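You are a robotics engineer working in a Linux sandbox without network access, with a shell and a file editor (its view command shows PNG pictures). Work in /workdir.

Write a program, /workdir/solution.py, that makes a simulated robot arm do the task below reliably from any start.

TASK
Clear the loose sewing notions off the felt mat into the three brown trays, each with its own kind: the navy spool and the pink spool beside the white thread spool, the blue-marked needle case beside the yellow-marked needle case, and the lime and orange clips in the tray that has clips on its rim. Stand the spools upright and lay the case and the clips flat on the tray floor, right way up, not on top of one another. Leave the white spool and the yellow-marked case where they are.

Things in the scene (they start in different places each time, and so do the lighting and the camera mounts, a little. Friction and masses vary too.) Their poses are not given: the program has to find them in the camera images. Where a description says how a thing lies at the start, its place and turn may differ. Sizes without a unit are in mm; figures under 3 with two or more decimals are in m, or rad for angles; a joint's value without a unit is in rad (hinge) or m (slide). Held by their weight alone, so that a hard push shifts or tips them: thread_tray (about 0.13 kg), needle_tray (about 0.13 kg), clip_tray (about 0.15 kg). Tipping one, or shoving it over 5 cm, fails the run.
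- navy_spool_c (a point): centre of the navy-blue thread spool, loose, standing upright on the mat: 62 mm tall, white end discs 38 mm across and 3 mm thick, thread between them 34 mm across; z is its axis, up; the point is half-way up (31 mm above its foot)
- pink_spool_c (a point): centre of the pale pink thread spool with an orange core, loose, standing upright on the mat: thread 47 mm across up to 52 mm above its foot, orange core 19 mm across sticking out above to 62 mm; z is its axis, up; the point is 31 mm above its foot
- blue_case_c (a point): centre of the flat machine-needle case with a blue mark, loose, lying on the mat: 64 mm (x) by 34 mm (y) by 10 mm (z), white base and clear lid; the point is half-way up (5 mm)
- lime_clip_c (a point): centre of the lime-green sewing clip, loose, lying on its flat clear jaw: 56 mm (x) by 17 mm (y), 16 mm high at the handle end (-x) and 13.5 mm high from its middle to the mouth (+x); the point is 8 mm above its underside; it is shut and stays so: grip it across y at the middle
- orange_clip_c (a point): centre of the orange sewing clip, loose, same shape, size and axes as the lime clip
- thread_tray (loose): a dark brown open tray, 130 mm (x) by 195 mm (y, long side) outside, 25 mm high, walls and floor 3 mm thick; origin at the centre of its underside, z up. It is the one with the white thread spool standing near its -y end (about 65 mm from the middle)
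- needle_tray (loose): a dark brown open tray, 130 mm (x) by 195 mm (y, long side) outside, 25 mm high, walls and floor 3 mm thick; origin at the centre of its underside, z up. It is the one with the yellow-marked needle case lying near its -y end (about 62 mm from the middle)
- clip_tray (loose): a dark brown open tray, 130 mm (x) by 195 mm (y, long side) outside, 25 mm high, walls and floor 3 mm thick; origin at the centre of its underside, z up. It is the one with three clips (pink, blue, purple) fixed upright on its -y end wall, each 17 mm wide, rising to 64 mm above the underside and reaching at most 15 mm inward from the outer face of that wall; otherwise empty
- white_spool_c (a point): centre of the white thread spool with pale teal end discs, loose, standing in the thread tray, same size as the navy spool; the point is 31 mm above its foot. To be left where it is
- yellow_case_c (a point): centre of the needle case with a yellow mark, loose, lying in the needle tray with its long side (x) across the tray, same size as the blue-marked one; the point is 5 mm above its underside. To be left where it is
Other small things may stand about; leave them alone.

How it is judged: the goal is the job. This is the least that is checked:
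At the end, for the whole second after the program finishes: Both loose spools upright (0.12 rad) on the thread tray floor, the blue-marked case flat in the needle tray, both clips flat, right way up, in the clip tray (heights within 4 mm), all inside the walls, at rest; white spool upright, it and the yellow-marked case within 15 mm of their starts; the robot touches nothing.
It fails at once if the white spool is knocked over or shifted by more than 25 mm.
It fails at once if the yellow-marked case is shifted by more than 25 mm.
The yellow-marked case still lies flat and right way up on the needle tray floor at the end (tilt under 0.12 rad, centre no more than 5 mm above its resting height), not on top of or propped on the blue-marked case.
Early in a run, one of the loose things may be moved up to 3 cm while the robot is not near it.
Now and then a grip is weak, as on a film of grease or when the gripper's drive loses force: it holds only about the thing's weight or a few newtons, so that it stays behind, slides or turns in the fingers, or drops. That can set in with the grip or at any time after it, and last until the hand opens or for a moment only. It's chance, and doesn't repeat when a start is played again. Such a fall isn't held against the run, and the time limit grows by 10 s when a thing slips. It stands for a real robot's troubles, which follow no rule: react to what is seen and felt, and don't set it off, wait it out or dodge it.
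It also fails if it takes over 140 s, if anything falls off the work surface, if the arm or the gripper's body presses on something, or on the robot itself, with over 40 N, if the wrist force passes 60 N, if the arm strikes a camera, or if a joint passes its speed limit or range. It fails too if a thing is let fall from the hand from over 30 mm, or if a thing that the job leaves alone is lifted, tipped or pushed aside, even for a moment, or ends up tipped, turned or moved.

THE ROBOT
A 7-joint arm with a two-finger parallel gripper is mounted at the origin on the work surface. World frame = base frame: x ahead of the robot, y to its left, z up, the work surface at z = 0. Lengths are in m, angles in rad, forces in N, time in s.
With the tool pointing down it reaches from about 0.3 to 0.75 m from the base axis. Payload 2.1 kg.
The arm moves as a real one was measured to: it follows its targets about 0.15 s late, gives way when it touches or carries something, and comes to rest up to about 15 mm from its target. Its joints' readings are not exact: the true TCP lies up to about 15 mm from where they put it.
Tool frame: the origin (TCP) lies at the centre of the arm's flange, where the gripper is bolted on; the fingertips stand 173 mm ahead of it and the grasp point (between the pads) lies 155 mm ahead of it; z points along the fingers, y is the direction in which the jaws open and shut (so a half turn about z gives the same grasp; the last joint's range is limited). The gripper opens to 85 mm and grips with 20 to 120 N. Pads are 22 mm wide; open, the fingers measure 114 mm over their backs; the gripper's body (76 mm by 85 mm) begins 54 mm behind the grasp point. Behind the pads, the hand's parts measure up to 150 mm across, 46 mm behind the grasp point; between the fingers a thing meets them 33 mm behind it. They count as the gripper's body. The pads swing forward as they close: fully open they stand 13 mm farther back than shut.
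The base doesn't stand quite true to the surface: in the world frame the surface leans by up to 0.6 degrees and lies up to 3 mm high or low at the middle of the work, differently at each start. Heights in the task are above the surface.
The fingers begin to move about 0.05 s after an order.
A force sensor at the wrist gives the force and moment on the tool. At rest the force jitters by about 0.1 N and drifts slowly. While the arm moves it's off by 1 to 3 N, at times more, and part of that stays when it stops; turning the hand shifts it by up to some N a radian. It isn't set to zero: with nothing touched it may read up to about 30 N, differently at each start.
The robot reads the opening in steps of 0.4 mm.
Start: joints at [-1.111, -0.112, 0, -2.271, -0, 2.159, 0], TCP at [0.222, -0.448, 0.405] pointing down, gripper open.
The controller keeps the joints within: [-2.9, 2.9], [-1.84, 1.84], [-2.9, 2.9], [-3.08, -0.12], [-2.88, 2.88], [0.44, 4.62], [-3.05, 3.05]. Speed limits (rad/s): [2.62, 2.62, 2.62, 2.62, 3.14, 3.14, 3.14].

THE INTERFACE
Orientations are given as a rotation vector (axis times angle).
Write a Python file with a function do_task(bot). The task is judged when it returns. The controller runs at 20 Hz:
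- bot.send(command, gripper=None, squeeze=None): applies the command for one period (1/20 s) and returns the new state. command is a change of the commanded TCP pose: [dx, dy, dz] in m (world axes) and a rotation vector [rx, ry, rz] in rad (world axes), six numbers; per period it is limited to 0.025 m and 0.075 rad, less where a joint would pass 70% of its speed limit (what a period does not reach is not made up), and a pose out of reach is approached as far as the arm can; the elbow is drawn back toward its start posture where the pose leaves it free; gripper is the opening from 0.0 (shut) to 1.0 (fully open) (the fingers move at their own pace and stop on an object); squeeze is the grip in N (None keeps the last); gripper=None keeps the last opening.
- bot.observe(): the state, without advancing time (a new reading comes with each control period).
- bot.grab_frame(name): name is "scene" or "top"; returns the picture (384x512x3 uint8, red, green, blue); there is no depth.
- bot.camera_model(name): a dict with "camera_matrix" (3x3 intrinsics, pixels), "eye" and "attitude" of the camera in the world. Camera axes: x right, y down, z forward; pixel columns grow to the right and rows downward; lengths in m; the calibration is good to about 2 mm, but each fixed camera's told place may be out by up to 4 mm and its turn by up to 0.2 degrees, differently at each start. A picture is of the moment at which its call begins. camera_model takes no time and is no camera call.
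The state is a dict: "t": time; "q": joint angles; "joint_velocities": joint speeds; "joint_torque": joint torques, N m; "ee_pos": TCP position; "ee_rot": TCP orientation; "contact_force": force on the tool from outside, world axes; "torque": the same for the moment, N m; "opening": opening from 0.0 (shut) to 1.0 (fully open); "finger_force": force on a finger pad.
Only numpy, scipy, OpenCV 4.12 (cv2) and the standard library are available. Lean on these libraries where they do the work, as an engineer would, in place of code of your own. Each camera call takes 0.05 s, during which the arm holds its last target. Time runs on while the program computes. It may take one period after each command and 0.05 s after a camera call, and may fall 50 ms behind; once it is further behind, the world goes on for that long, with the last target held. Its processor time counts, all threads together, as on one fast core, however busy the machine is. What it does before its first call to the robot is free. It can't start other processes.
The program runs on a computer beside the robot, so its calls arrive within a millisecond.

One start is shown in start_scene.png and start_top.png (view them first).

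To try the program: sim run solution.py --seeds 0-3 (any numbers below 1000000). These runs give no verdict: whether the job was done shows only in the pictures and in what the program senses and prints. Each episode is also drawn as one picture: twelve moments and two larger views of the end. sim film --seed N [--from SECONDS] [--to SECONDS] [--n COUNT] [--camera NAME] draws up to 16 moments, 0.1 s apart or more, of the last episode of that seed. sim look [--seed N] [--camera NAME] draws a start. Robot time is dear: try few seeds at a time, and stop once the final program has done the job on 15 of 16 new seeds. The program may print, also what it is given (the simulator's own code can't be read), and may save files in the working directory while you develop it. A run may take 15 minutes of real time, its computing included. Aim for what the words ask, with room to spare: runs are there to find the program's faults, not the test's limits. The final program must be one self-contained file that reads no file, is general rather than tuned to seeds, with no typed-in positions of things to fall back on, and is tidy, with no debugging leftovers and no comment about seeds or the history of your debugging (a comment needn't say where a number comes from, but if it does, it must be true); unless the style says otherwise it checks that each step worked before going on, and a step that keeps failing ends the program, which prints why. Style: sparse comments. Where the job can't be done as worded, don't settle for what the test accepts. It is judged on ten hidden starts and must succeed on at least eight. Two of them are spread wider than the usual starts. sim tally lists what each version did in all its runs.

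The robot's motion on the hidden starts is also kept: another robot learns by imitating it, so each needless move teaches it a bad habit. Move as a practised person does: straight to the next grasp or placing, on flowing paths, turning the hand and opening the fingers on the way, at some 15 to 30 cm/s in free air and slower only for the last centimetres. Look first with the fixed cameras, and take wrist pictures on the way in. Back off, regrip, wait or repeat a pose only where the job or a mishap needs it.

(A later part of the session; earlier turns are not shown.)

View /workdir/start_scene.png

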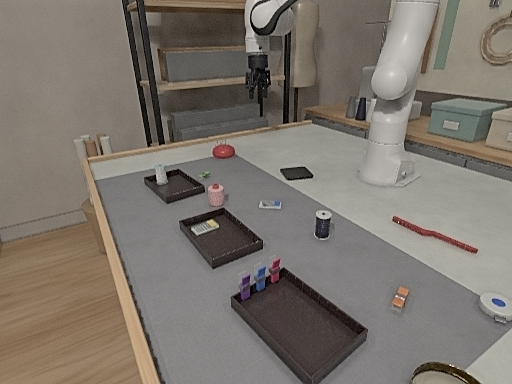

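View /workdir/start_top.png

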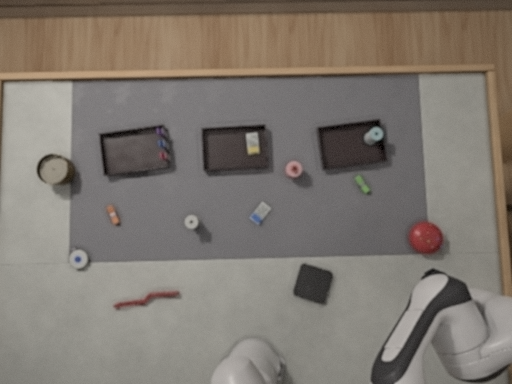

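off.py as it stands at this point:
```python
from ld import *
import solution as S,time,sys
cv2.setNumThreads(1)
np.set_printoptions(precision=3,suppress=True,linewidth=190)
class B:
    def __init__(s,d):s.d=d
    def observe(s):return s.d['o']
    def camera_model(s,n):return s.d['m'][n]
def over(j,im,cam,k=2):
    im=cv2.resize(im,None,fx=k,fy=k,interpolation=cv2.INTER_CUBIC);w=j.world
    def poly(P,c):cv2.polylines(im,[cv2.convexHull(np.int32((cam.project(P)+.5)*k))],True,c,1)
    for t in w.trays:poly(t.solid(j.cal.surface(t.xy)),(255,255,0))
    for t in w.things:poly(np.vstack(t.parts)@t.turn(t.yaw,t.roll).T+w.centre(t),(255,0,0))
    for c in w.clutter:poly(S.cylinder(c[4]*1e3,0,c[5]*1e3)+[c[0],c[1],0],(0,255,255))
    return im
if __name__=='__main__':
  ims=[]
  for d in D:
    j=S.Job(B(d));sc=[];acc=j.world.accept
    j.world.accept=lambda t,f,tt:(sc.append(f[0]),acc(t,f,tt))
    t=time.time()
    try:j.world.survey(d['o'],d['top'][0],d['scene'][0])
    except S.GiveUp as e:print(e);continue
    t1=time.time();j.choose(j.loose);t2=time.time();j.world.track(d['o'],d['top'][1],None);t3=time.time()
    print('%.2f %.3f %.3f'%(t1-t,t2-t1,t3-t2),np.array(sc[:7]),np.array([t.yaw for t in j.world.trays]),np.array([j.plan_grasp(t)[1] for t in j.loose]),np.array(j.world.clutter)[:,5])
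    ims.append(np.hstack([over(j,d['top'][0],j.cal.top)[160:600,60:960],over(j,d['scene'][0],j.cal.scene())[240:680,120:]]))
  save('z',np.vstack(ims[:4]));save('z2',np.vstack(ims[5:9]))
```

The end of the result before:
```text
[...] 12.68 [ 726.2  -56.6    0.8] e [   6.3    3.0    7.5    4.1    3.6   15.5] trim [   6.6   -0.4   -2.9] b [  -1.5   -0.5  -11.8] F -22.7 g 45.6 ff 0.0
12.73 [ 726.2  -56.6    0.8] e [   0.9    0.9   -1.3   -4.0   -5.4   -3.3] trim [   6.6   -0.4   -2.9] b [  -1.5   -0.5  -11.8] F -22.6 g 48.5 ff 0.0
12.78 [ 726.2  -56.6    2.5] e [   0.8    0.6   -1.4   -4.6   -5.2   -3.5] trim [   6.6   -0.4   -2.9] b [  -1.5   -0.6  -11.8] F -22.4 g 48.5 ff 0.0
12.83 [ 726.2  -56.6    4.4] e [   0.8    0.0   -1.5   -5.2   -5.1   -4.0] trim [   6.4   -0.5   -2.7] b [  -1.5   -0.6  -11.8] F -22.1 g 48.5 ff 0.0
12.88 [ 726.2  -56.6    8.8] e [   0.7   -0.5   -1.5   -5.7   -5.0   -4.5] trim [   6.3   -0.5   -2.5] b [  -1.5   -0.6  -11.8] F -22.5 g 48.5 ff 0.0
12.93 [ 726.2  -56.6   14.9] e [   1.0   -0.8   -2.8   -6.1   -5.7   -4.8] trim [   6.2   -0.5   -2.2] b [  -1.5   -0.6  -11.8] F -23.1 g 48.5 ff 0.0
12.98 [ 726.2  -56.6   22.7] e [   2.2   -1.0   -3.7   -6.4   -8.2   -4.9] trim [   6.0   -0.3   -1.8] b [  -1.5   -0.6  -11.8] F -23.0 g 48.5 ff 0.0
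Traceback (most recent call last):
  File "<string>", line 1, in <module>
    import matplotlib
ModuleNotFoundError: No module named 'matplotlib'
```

```bash
cd /workdir; cat > a8.py <<'E'
from off import *
from scipy.spatial.transform import Rotation as Ro
from scipy.optimize import least_squares
def jac(q):
    F=S.link_frames(q,np.eye(4));p=F[6][:3,3]
    return np.array([np.r_[np.cross(T[:3,2],p-T[:3,3]),T[:3,2]] for T in F]).T
rows=[]
for f in sorted(glob.glob('d/r_*')):
    d=pickle.load(open(f,'rb'));L=d['log'];o0=d['shots'][0][1]
    p=o0['ee_pos'].copy();R=S.rot(o0['ee_rot']);H=[]
    for k,(o,t,b,tr,c,g,x) in enumerate(L):
        p=p+c[:3];R=S.rot(c[3:])@R
        e=np.r_[p-o['ee_pos'],Ro.from_matrix(R@S.rot(o['ee_rot']).T).as_rotvec()]
        H.append((o['t'],e,o['q'],o['joint_velocities'],t[2],c))
    for k in range(3,len(H)-1):
        if abs(H[k+1][0]-H[k-3][0]-.2)<.002 and H[k-2][4]>.02 and H[k][4]>.02:
            v=(H[k+1][2]-H[k-1][2])/.1
            rows.append((H[k][1],jac(H[k][2]),v,(H[k+1][2]-2*H[k][2]+H[k-1][2])/.0025,H[k][0],H[k][5]))
E,J,V,A,T,C=map(np.array,zip(*rows));print(len(E))
W=np.r_[1,1,1,.2,.2,.2]*1e3
def rep(n,r):print(n,r.x,np.sqrt((r.fun[:6*len(E)].reshape(-1,6)**2).mean(0)))
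def m1(x):return np.einsum('nij,nj->ni',J,x[:7]*V+x[7:14]*A+x[14:21]*np.tanh(V/x[21]))
np.set_printoptions(precision=4)
rep('joint',least_squares(lambda x:((m1(x)-E)*W).ravel(),np.r_[[.15]*7,[.005]*7,[.01]*7,.02],loss='soft_l1'))
Kq=np.array([40,30,50,25,35,25,10.]);Kqd=np.array([4,6,5,5,3,2,1.])
def m2(x):
    Kp=np.diag(Kq)+np.einsum('nij,i,nik->njk',J,np.repeat(x[22:24],3),J);Kd=np.einsum('nij,i,nik->njk',J,np.repeat(x[24:26],3),J)
    tau=x[:7]*V+x[7:14]*A+x[14:21]*np.tanh(V/x[21])+np.einsum('nij,nj->ni',Kd,V)
    return np.einsum('nij,nj->ni',J,np.linalg.solve(Kp,tau[...,None])[...,0])
rep('droid',least_squares(lambda x:((m2(x)-E)*W).ravel(),np.r_[Kqd,[.5]*7,[.5]*7,.02,750,15,37,2],loss='soft_l1',x_scale='jac'))
def m3(x):return m1(x)+np.einsum('nij,nj->ni',J,x[22:29])
r=least_squares(lambda x:((m3(x)-E)*W).ravel(),np.r_[[.15]*7,[.005]*7,[.01]*7,.02,[0]*7],loss='soft_l1');rep('joint+b',r)
for t,f in list(zip(T,r.fun.reshape(-1,6)))[::8]:print('%.1f'%t,f.round(1))
E
python3 a8.py
```

```text
364
joint [0.1271 0.1683 0.1193 0.1917 0.1609 0.1993 0.173  0.0085 0.0114 0.0124 0.0137 0.013  0.0151 0.0092 0.0022 0.01   0.0026 0.0019 0.0106 0.0197 0.0202 0.0008] [9.3348 3.8952 5.8081 2.6946 2.7901 2.381 ]
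droid [ 11.0118   7.9853   6.3531   9.5745   5.8591   3.8664   1.6823   2.8567   1.5623   3.8585   0.7248   0.5316   0.2171   0.179    0.9663   1.2695   1.2811   0.2227   0.5623   0.6437   0.3788
   0.0005 516.3368  10.2491  47.2483   2.0756] [5.5336 2.8622 4.6859 2.0991 1.9118 1.5178]
Traceback (most recent call last):
  File "/workdir/a8.py", line 32, in <module>
    r=least_squares(lambda x:((m3(x)-E)*W).ravel(),np.r_[[.15]*7,[.005]*7,[.01]*7,.02,[0]*7],loss='soft_l1');rep('joint+b',r)
  File "/workdir/a8.py", line 32, in <lambda>
    r=least_squares(lambda x:((m3(x)-E)*W).ravel(),np.r_[[.15]*7,[.005]*7,[.01]*7,.02,[0]*7],loss='soft_l1');rep('joint+b',r)
                               ~~^^^
  File "/workdir/a8.py", line 31, in m3
    def m3(x):return m1(x)+np.einsum('nij,nj->ni',J,x[22:29])
                           ~~~~~~~~~^^^^^^^^^^^^^^^^^^^^^^^^^
ValueError: einstein sum subscripts string contains too many subscripts for operand 1
```

```bash
cd /workdir; python3 - <<'E'
s=open('a8.py').read()
s=s[:s.index("def m3")].replace("rep('droid',least_squares(","r=(least_squares(")
s+='''rep('droid',r)
for t,f,c in list(zip(T,r.fun.reshape(-1,6),C))[::4]:print('%.1f'%t,f.round(1),c.round(3))
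'''
open('a8.py','w').write(s)
E
python3 a8.py
```

```text
364
joint [0.1271 0.1683 0.1193 0.1917 0.1609 0.1993 0.173  0.0085 0.0114 0.0124 0.0137 0.013  0.0151 0.0092 0.0022 0.01   0.0026 0.0019 0.0106 0.0197 0.0202 0.0008] [9.3348 3.8952 5.8081 2.6946 2.7901 2.381 ]
droid [ 11.0118   7.9853   6.3531   9.5745   5.8591   3.8664   1.6823   2.8567   1.5623   3.8585   0.7248   0.5316   0.2171   0.179    0.9663   1.2695   1.2811   0.2227   0.5623   0.6437   0.3788
   0.0005 516.3368  10.2491  47.2483   2.0756] [5.5336 2.8622 4.6859 2.0991 1.9118 1.5178]
0.7 [ 0.8 -4.8  0.6 -0.2  0.8  2.4] [ 0.003  0.005 -0.002  0.     0.     0.   ]
0.9 [ 2.1 -2.7  0.1  0.1  3.9 -0.4] [ 0.007  0.011 -0.003 -0.002 -0.001 -0.002]
1.4 [ 3.3  2.  -1.3 -0.5  1.4 -0. ] [ 0.007  0.011 -0.004 -0.002 -0.003 -0.002]
1.6 [ 0.6 -2.  -1.9  0.2  1.5 -0.1] [ 0.007  0.01  -0.004  0.001 -0.001 -0.001]
3.5 [ -2.4  -0.1 -11.2  -0.2   0.8   0.2] [-0.     0.     0.01   0.002  0.    -0.001]
3.7 [-1.7 -1.8 -1.7 -1.1  3.3 -0.8] [ 0.004  0.007  0.009  0.003  0.003 -0.001]
3.9 [ 4.4  0.9  1.1 -1.   0.6 -0.9] [ 0.007  0.011  0.003  0.003  0.003 -0.006]
4.1 [ 0.7 -2.2 -2.1 -0.3  0.1  0.4] [ 0.007  0.011 -0.001  0.002  0.002 -0.013]
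4.6 [ 6.3 -0.7 -2.6  2.   2.  -0.6] [ 0.008  0.012 -0.001 -0.004  0.001 -0.009]
4.8 [ 4.5 -1.5 -2.1  3.4  2.2  0.5] [ 0.008  0.011 -0.    -0.004  0.    -0.009]
5.9 [-6.4 -3.1  3.7  0.7  3.8  0.1] [-0.     0.    -0.001  0.003 -0.005  0.002]
6.6 [-0.2  0.  -8.8 -0.3  0.9 -2.2] [-0.     0.     0.006  0.002  0.003 -0.   ]
6.8 [-1.4 -1.2 -9.8 -2.   1.8  0.7] [ 0.    -0.     0.008  0.     0.005  0.001]
7.2 [ 1.1  2.3 -0.3 -2.8  1.3 -3.3] [-0.008  0.01  -0.     0.001 -0.     0.027]
9.6 [ -1.7  -0.9 -14.3  -2.2  -0.3   0.6] [ 0.    -0.003  0.012  0.     0.001  0.004]
9.8 [-2.   6.   2.8 -2.2  0.7  1.1] [ 0.004 -0.01   0.007 -0.003  0.004  0.013]
10.0 [1.8 0.5 5.1 2.2 2.2 0.6] [ 0.004 -0.013  0.001  0.     0.003  0.023]
10.2 [ 3.3 -0.2 -4.2 -2.5  1.6 -0.9] [ 0.004 -0.011 -0.001  0.002 -0.001  0.03 ]
10.4 [ 0.7  2.2 -4.  -1.2  3.7  0. ] [ 0.003 -0.011  0.001  0.002 -0.005  0.033]
10.8 [-0.4  0.4 -2.9  0.6  1.7  0.6] [ 0.005 -0.011 -0.    -0.002 -0.002  0.032]
11.0 [-1.9  1.7 -1.3 -1.6  2.   0.2] [ 0.005 -0.01  -0.    -0.002 -0.     0.029]
13.1 [  1.1   0.3 -11.7  -2.1   0.4  -0.3] [-0.004 -0.001  0.012  0.001  0.003  0.001]
15.4 [  3.6  -1.2 -14.5  -0.9   1.3   0.4] [0.001 0.001 0.012 0.    0.004 0.005]
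15.6 [ 3.3 -2.6 -2.   1.7  1.6 -1.7] [0.003 0.007 0.009 0.    0.004 0.02 ]
16.0 [ 4.6 -0.8 -0.7 -0.2 -0.7  0. ] [ 0.004  0.01  -0.001 -0.002  0.     0.039]
16.7 [10.4  5.1  8.2 -1.5 -1.7  1.8] [ 0.003  0.005 -0.01  -0.    -0.     0.013]
17.3 [ 5.8  0.7 -4.  -0.2  0.9  1.2] [-0.001  0.001 -0.001  0.001 -0.005 -0.003]
18.7 [ 7.2 -0.2  6.  -1.  -1.7  0.5] [-0.012  0.     0.002 -0.001  0.005 -0.004]
19.4 [-3.9  1.2  3.8 -1.1 -2.5 -0.4] [-0.007  0.    -0.009  0.003 -0.005 -0.009]
21.3 [ 4.6  3.9  1.5 -3.5 -0.5  1.4] [ 0.003 -0.011  0.004  0.     0.003  0.004]
21.5 [ 9.7 -2.3 -0.6 -1.3 -0.2  0.7] [ 0.003 -0.014  0.001  0.001  0.002  0.013]
21.7 [ 0.1  2.2  2.1 -0.5 -0.4 -0.9] [ 0.003 -0.012 -0.     0.001  0.     0.02 ]
21.9 [ 3.6  2.8 -3.3 -1.4  0.8  0. ] [ 0.004 -0.012 -0.    -0.    -0.     0.022]
22.1 [ 7.4  2.4 -3.  -1.5  0.6  0. ] [ 0.004 -0.012 -0.001 -0.001  0.001  0.022]
22.3 [ 7.6  2.5 -3.3 -1.4  1.1  0.1] [ 0.004 -0.012 -0.001 -0.001  0.001  0.021]
22.7 [ 9.4  1.  -2.1 -1.5  1.5 -0. ] [ 0.004 -0.013  0.     0.    -0.     0.019]
23.4 [17.7 -5.1  2.6 -1.   0.5  2.1] [ 0.003 -0.01  -0.003  0.    -0.001  0.002]
25.7 [ 0.4  7.7  1.2 -0.9  0.8 -1.4] [-0.004  0.006 -0.004 -0.002 -0.005 -0.002]
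26.8 [ 3.1  0.  -8.7  3.7  0.5 -3.4] [0.    0.001 0.014 0.001 0.005 0.008]
27.0 [ 5.3 -0.6 -2.6  4.5  0.2 -1.9] [-0.     0.004  0.013  0.002  0.006  0.02 ]
27.2 [ 6.8 -1.6 -0.3  3.1 -0.5 -1.5] [-0.001  0.008  0.008  0.001  0.005  0.026]
27.4 [ 9.1 -2.6  0.8  2.3  0.7 -1. ] [-0.     0.011  0.002  0.     0.001  0.027]
27.6 [ 6.8 -1.  -1.2  1.   1.  -0.1] [-0.001  0.012 -0.001  0.001 -0.001  0.024]
27.8 [ 6.  -2.  -4.  -1.   3.6  1.3] [-0.001  0.012  0.     0.001 -0.004  0.019]
28.0 [ 6.5 -0.8 -0.   0.2  2.6  0.8] [-0.001  0.012 -0.002  0.003 -0.004  0.008]
28.2 [ 2.   1.9  2.7 -1.3 -0.4  0.9] [-0.     0.004 -0.004  0.003 -0.003 -0.004]
28.8 [ 3.4  1.8 -0.6  0.1  0.1  3.9] [ 0.002 -0.007 -0.002  0.003  0.007 -0.016]
28.9 [ 5.7  1.9 -3.  -0.3 -2.4  2.4] [ 0.004 -0.009 -0.003  0.004  0.019 -0.044]
29.1 [ 9.4  1.9 -3.1  0.8 -0.2  0.5] [ 0.004 -0.007 -0.002  0.     0.025 -0.052]
29.4 [ 8.9  1.5 -1.5  1.3 -0.8  0.5] [ 0.004 -0.006 -0.002 -0.005  0.027 -0.054]
29.6 [ 8.8  0.6 -0.8  1.5 -1.2  0.4] [ 0.004 -0.007 -0.002 -0.01   0.028 -0.053]
30.0 [10.9 -0.8 -0.7  0.9 -1.6 -0.3] [ 0.003 -0.006 -0.003 -0.021  0.032 -0.056]
30.2 [10.5 -1.7  0.5  1.6 -2.3 -1. ] [ 0.003 -0.006 -0.004 -0.021  0.027 -0.044]
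33.5 [  3.4   1.5 -14.3  -0.1   2.2  -0.9] [-0.001  0.     0.012 -0.001  0.001  0.001]
33.6 [ 4.8 -1.4 -6.4  2.5  2.3 -3. ] [-0.003  0.003  0.015  0.002 -0.019  0.008]
33.9 [ 4.4 -4.9  0.2  5.4  3.5 -4.5] [-0.005  0.007  0.013  0.003 -0.03   0.017]
34.0 [ 4.4 -4.2  0.8  2.7  2.2 -3.7] [-0.006  0.01   0.009 -0.001 -0.036  0.021]
34.2 [ 3.8 -0.7  2.3  2.   1.2 -2.8] [-0.008  0.012  0.004 -0.004 -0.039  0.024]
34.5 [ 2.3  1.1 -1.   1.   0.7 -1. ] [-0.007  0.012  0.001 -0.005 -0.037  0.021]
34.6 [ 2.9  0.3 -5.  -0.1  1.4  0.1] [-0.006  0.012  0.    -0.005 -0.033  0.016]
34.9 [ 3.5 -0.  -3.  -1.   0.6  0.4] [-0.004  0.012 -0.001 -0.003 -0.022  0.01 ]
35.0 [ 4.1  3.1 -1.2 -0.5 -0.1  0.3] [-0.     0.007 -0.003  0.002 -0.002 -0.002]
35.6 [ 2.6  1.7 -0.4  0.7  1.5 -0.7] [ 0.002 -0.005 -0.002  0.     0.008 -0.001]
36.1 [15.1  3.5  0.4  1.3 -0.3  1.2] [ 0.009 -0.009 -0.005 -0.008  0.043  0.003]
36.8 [19.5 -1.2 13.3  1.7 -6.3  0.2] [ 0.004 -0.006 -0.015 -0.006  0.026 -0.001]
39.5 [  2.7   2.3 -10.   -1.4   1.3   0.6] [-0.002  0.001  0.015  0.01  -0.011  0.005]
39.7 [ 2.   2.   3.  -0.8 -0.9 -0.2] [-0.004  0.003  0.014  0.016 -0.024  0.012]
39.9 [ 1.7  0.9  3.5  4.1 -0.5 -1.8] [-0.006  0.006  0.011  0.017 -0.033  0.018]
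40.1 [ 1.1  0.9  4.4  1.8 -1.1 -0.4] [-0.007  0.009  0.006  0.014 -0.036  0.021]
40.3 [-0.   3.2  4.7  1.5 -2.1  0.7] [-0.007  0.009  0.002  0.011 -0.037  0.02 ]
40.5 [ 0.4  3.3  0.1  1.8 -1.5  1.2] [-0.006  0.009  0.     0.009 -0.035  0.018]
40.7 [ 0.8  3.6 -0.4  1.4 -1.8  1.2] [-0.005  0.01   0.     0.005 -0.028  0.014]
40.9 [ 1.   5.   2.   1.3 -3.3  2.7] [-0.002  0.009 -0.002  0.002 -0.01   0.006]
41.1 [ 0.1  4.5  4.4  0.9 -3.4  1.3] [ 0.001  0.002 -0.003  0.001  0.003 -0.004]
41.7 [ 2.4  4.2  3.   0.1 -0.7  3. ] [ 0.002 -0.007 -0.003  0.001  0.005 -0.025]
41.9 [ 3.6  2.9  0.6  0.4 -2.   1.8] [ 0.001 -0.007 -0.002  0.001  0.002 -0.05 ]
42.1 [ 2.3  4.3  0.2  1.  -2.1  0.6] [ 0.001 -0.006 -0.002  0.001 -0.    -0.057]
42.3 [ 1.6  3.5  1.   2.2 -2.4 -0.2] [ 0.    -0.006 -0.001  0.001 -0.001 -0.059]
42.5 [ 1.6  2.6  1.1 -0.2 -2.3  0.3] [ 0.    -0.006 -0.001  0.001 -0.001 -0.058]
42.9 [ 2.3  2.7  1.  -1.4 -1.3 -0. ] [ 0.001 -0.006 -0.002  0.003 -0.001 -0.056]
43.6 [ 5.   0.5  6.2 -2.  -0.9 -2. ] [ 0.    -0.003 -0.01   0.004 -0.001 -0.028]
47.7 [ -1.    3.6 -11.9  -2.2   2.4   1.7] [-0.     0.001  0.014  0.     0.004  0.004]
47.9 [ 0.7  4.1 -1.   0.6  1.2  0.5] [-0.001  0.003  0.014  0.     0.004  0.011]
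48.1 [ 3.1  1.4  4.2 -0.5  0.7 -0.2] [-0.003  0.007  0.01  -0.001  0.002  0.017]
48.3 [ 0.5  3.   4.5 -3.2  1.5  0.1] [-0.004  0.009  0.004 -0.002 -0.001  0.019]
48.5 [ 0.3  2.3  4.1 -1.6  2.8 -0.2] [-0.006  0.012  0.    -0.003 -0.004  0.022]
48.7 [-0.8  4.6  0.8 -2.7  1.9  0.2] [-0.006  0.012  0.    -0.004 -0.005  0.02 ]
48.9 [-0.8  4.6  0.4 -2.6  1.7  0.6] [-0.006  0.012  0.    -0.002 -0.005  0.018]
49.1 [-0.   4.7  1.2 -2.   1.1 -0.8] [-0.005  0.012  0.    -0.    -0.004  0.014]
49.3 [ 1.5  4.3  2.2 -4.8  1.2  0.5] [-0.004  0.012 -0.002  0.002 -0.001  0.006]
49.5 [ 0.6  7.6  3.  -7.1  0.6  2.1] [-0.001  0.006 -0.004  0.004  0.001 -0.003]
```

```bash
cd /workdir; cat > a8.py <<'E'
from off import *
from scipy.spatial.transform import Rotation as Ro
from scipy.optimize import least_squares
def jac(q):
    F=S.link_frames(q,np.eye(4));p=F[6][:3,3]
    Je=np.array([np.cross(T[:3,2],F[3][:3,3]-T[:3,3])*(i<3) for i,T in enumerate(F)]).T
    return np.array([np.r_[np.cross(T[:3,2],p-T[:3,3]),T[:3,2]] for T in F]).T,Je
rows=[];sets=[]
for f in sorted(glob.glob('d/r_*'))[-int(sys.argv[1]):]:
    d=pickle.load(open(f,'rb'));sets.append((d['shots'][0][1],[(l[0],l[4],l[1][2]) for l in d['log']]))
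d=pickle.load(open(sorted(glob.glob('d/e1*'))[-1],'rb'));o0=d['shots'][0][0];c0=np.r_[o0['ee_pos'],-1.111];L=[]
for c,o in d['log']:
    e=c-c0;c0=c;L.append((o,np.r_[e[:3],0,0,e[3]],1))
sets.append((o0,L[:260]))
for n,(o0,L) in enumerate(sets):
    p=o0['ee_pos'].copy();R=S.rot(o0['ee_rot']);H=[]
    for o,c,z in L:
        p=p+c[:3];R=S.rot(c[3:])@R
        e=np.r_[p-o['ee_pos'],Ro.from_matrix(R@S.rot(o['ee_rot']).T).as_rotvec()]
        H.append((o['t'],e,o['q'],o['joint_velocities'],z,c))
    for k in range(3,len(H)-1):
        if abs(H[k+1][0]-H[k-2][0]-.15)<.002 and H[k-2][4]>.02 and H[k][4]>.02:
            v=(H[k+1][2]-H[k-1][2])/.1
            rows.append((H[k][1],*jac(H[k][2]),v,(H[k+1][2]-2*H[k][2]+H[k-1][2])/.0025,H[k][0],H[k][5],H[k-1][5],n))
E,J,Je,V,A,T,C,C1,N=map(np.array,zip(*rows));print(len(E))
W=np.r_[1,1,1,.2,.2,.2]*1e3
np.set_printoptions(precision=3)
Kq=np.array([40,30,50,25,35,25,10.]);Kqd=np.array([4,6,5,5,3,2,1.])
mv=lambda M,v:np.einsum('nij,nj->ni',M,v)
JT=J.transpose(0,2,1);JeT=Je.transpose(0,2,1);ns=len(sets)
def m2(x):
    Kp=np.diag(Kq)+JT*np.repeat(x[22:24],3)@J
    tau=x[:7]*V+x[7:14]*A+x[14:21]*np.tanh(V/.01)+mv(JT,np.repeat(x[24:26],3)*mv(J,V)+np.repeat([x[26],0],3)*mv(J,A))+x[27]*mv(JeT,mv(Je,A))+JT[...,2]*x[30+N][:,None]+JeT[...,2]*x[30+ns+N][:,None]
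    return mv(J,np.linalg.solve(Kp,tau[...,None])[...,0])+x[21]*C+x[28]*C1
x0=np.r_[Kqd,[.2]*7,[.5]*7,.5,750,15,37,2,4,4,0,0,[0]*2*ns]
r=least_squares(lambda x:np.r_[((m2(x)-E)*W).ravel(),(x-x0)/(abs(x0)+1)],x0,loss='soft_l1',x_scale='jac');x=r.x
for a in (x[:7],x[7:14],x[14:21],x[21:30],x[30:]):print(a)
F=r.fun[:6*len(E)].reshape(-1,6)
for n in range(ns):print(np.sqrt((F[N==n]**2).mean(0)))
if len(sys.argv)>2:
  for t,f,c in list(zip(T,F,C))[::10]:print('%.1f'%t,f.round(1),c.round(3))
E
python3 a8.py 1 v
```

```text
642
[7.521 5.932 0.799 6.605 2.497 1.402 0.925]
[ 0.256  0.327 -0.134 -0.141  0.032  0.086 -0.008]
[1.101 1.432 0.876 0.497 0.752 0.87  0.426]
[  0.74  703.828  16.197  17.76    1.84    4.286   1.382   0.961   0.   ]
[-1.212  1.354  8.031  3.616]
[2.822 2.471 2.167 1.678 1.773 0.912]
[1.607 0.92  1.524 1.779 1.93  0.635]
0.7 [-0.1  0.2 -2.5  0.7  0.5  1.1] [ 0.003  0.005 -0.002  0.     0.     0.   ]
1.4 [ 1.1  0.5 -2.4  0.5  0.9  0.8] [ 0.007  0.011 -0.004 -0.001 -0.003 -0.002]
3.6 [-1.6  0.1 -2.6 -0.4  2.2  0.2] [ 0.001  0.002  0.012  0.002  0.001 -0.001]
4.1 [-2.9  0.4  1.  -1.   0.3  0.5] [ 0.007  0.011 -0.001  0.003  0.002 -0.012]
4.8 [ 0.4  0.5 -0.4  0.7  1.4  0.1] [ 0.008  0.011 -0.    -0.004  0.    -0.009]
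6.5 [-4.2 -1.3  0.3 -2.2  2.2 -1. ] [-0.     0.     0.004  0.002  0.002 -0.   ]
7.2 [-2.1 -1.5  0.3 -3.6  0.3 -0.6] [-0.008  0.01  -0.     0.001 -0.     0.027]
9.8 [-0.8 -2.3 -2.6 -1.9  1.  -0.1] [ 0.004 -0.01   0.007 -0.003  0.004  0.013]
10.3 [-1.4 -2.4 -0.2 -0.5  2.1  0.1] [ 0.003 -0.011  0.     0.002 -0.003  0.032]
11.0 [-4.3 -1.9  1.2 -0.8  1.2  0.3] [ 0.005 -0.01  -0.    -0.002 -0.001  0.03 ]
13.9 [1.8 0.4 0.9 0.5 0.7 0.7] [-0.007 -0.001 -0.005 -0.001 -0.005  0.001]
15.9 [ 0.6 -0.9  0.   0.6 -0.4 -0.4] [ 0.004  0.011  0.001 -0.001  0.001  0.038]
17.1 [ 1.1 -0.3  1.   1.5  0.4 -0.5] [-0.     0.    -0.001  0.001 -0.005 -0.003]
18.8 [ 2.   1.1  0.1 -0.6  1.4  0.5] [-0.013  0.     0.001 -0.     0.004 -0.007]
21.3 [ 3.6 -0.3 -1.8 -0.7  0.5 -0.6] [ 0.003 -0.013  0.003  0.     0.003  0.006]
21.8 [ 2.2 -0.3 -0.6 -0.4  0.  -0. ] [ 0.004 -0.012 -0.    -0.    -0.001  0.022]
22.5 [ 3.2  1.4  0.1 -0.3 -0.  -0.7] [ 0.004 -0.013  0.    -0.    -0.     0.022]
23.4 [ 6.4  1.8  2.2 -1.2  1.5  1.1] [ 0.003 -0.01  -0.003  0.    -0.001  0.002]
26.7 [ 3.9  0.3 -2.5  2.   0.7 -0.8] [-0.     0.001  0.014  0.001  0.003  0.004]
27.2 [ 3.2  0.5 -2.1  3.  -0.7 -0.5] [-0.001  0.009  0.006  0.     0.004  0.026]
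27.7 [ 4.7 -0.4 -3.   0.4  0.5  0.5] [-0.001  0.012  0.     0.001 -0.003  0.021]
28.2 [ 3.1 -0.4 -2.6 -0.6  1.2 -0.1] [ 0.     0.002 -0.004  0.002 -0.002 -0.004]
29.1 [ 2.5  1.6 -1.6 -0.1  1.1  0.2] [ 0.005 -0.008 -0.002  0.002  0.023 -0.048]
29.6 [ 4.8  0.4 -1.1  0.  -0.7  0.4] [ 0.004 -0.007 -0.002 -0.01   0.028 -0.053]
30.2 [ 5.1 -0.6  1.1  0.2 -2.3 -0.4] [ 0.003 -0.006 -0.004 -0.022  0.027 -0.042]
33.7 [ 5.5 -0.9 -1.8 -0.5 -0.9 -0.2] [-0.004  0.004  0.015  0.002 -0.022  0.01 ]
34.2 [ 4.7 -1.2  1.9  1.8 -1.5 -2.5] [-0.007  0.012  0.005 -0.004 -0.039  0.024]
34.7 [ 2.1  1.4 -1.3  0.   0.4 -1.4] [-0.006  0.012  0.    -0.004 -0.031  0.015]
35.2 [ 0.8 -0.3 -2.  -0.   0.8 -0.9] [ 0.001  0.    -0.001  0.002  0.004 -0.004]
36.2 [ 7.1  2.3  1.7  1.4 -1.6  0.6] [ 0.009 -0.008 -0.006 -0.008  0.045  0.002]
39.6 [ 3.   3.6  1.8  0.2 -4.2  0.4] [-0.004  0.002  0.015  0.015 -0.021  0.01 ]
40.1 [ 1.2  2.1  4.5  1.3 -3.9  0. ] [-0.007  0.009  0.005  0.013 -0.037  0.021]
40.6 [-0.1  4.2  1.8  1.8 -2.1  1. ] [-0.006  0.01   0.     0.006 -0.03   0.016]
41.1 [ 1.1  2.8 -0.3 -1.  -1.7  0.7] [ 0.001  0.    -0.002  0.001  0.004 -0.005]
42.0 [ 1.5  3.5  0.8  0.6 -2.7  0.4] [ 0.001 -0.007 -0.002  0.001  0.001 -0.054]
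42.5 [-0.2  3.   0.5 -0.3 -2.8 -0.2] [ 0.    -0.006 -0.001  0.001 -0.001 -0.058]
43.6 [ 0.2  4.4  3.2 -3.4  0.5  0.6] [ 0.    -0.004 -0.009  0.004 -0.001 -0.039]
47.8 [ 0.   6.   0.  -2.9  1.4  2.1] [-0.001  0.003  0.014  0.     0.004  0.01 ]
48.3 [-1.1  5.2  2.8 -2.9  1.7  0.5] [-0.005  0.01   0.003 -0.002 -0.002  0.019]
48.8 [-0.7  5.2  2.2 -3.4  1.   0.5] [-0.006  0.012  0.    -0.003 -0.005  0.018]
49.3 [-0.4  5.4  0.9 -4.3  0.7  0.9] [-0.004  0.011 -0.002  0.003 -0.     0.003]
0.5 [ 0.9 -0.1  0.6  1.2  1.   0.8] [ 0.007  0.003 -0.004  0.     0.     0.012]
0.9 [ 0.3 -1.4  1.5 -0.6  0.3 -0.1] [ 0.014  0.006 -0.008  0.     0.     0.025]
1.4 [ 0.8 -0.1  1.  -0.1  0.1 -0.1] [ 0.002  0.001 -0.001  0.     0.     0.004]
1.9 [-2.4  3.1  3.   2.2  0.4 -0.4] [0. 0. 0. 0. 0. 0.]
2.7 [-0.9  2.1  2.6  1.   1.5 -1. ] [0.001 0.003 0.    0.    0.    0.01 ]
3.2 [ 1.4 -0.3  0.3  0.3  0.1 -0. ] [0.003 0.013 0.    0.    0.    0.035]
3.7 [ 0.6  0.5  0.9  0.5 -0.3 -0.3] [0.002 0.009 0.    0.    0.    0.025]
4.2 [ 4.  -0.1 -1.6  2.6  3.4 -0.5] [0. 0. 0. 0. 0. 0.]
4.7 [ 3.6  0.4 -1.2  0.9  3.8 -2.3] [0. 0. 0. 0. 0. 0.]
5.5 [0.2 0.4 0.7 0.  1.1 0.3] [0.005 0.008 0.    0.    0.    0.033]
6.0 [ 1.3 -0.4  2.3  0.2 -0.3  0. ] [0.007 0.011 0.    0.    0.    0.045]
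6.5 [ 0.3  0.3  1.4  0.9  0.  -0.2] [0.    0.    0.    0.    0.    0.002]
7.0 [-3.1 -0.2  2.4 -0.1 -4.1 -0.1] [0. 0. 0. 0. 0. 0.]
7.7 [-0.1 -0.1  1.4 -0.1 -2.   0.5] [-0.003  0.005  0.     0.     0.     0.013]
8.2 [ 0.9  0.1  0.7 -2.8  0.1  1.1] [-0.008  0.013  0.     0.     0.     0.035]
8.7 [ 1.   0.3  0.4  0.7  0.7 -0.6] [-0.006  0.01   0.     0.     0.     0.027]
9.2 [-0.5 -0.8  0.5 -0.3  4.  -1. ] [-0.     0.001  0.     0.     0.     0.002]
9.7 [-0.4 -0.4 -0.4 -1.9  1.5 -0.3] [0. 0. 0. 0. 0. 0.]
10.4 [ 0.2  1.  -1.9 -0.8  1.5 -0. ] [ 0.     0.     0.     0.     0.    -0.061]
10.9 [-0.5 -0.7 -0.7 -2.6  1.9  0. ] [0. 0. 0. 0. 0. 0.]
11.7 [-0.8 -0.6 -0.7 -3.   1.6  0.3] [0. 0. 0. 0. 0. 0.]
12.4 [-0.1  0.  -1.8 -2.5  2.3 -0.1] [ 0.     0.     0.     0.     0.    -0.061]
12.9 [ 0.8 -1.2 -1.6 -3.6  1.3  0.6] [0. 0. 0. 0. 0. 0.]
13.7 [ 0.1 -0.3 -1.4 -3.7  1.2  0.5] [0. 0. 0. 0. 0. 0.]
```

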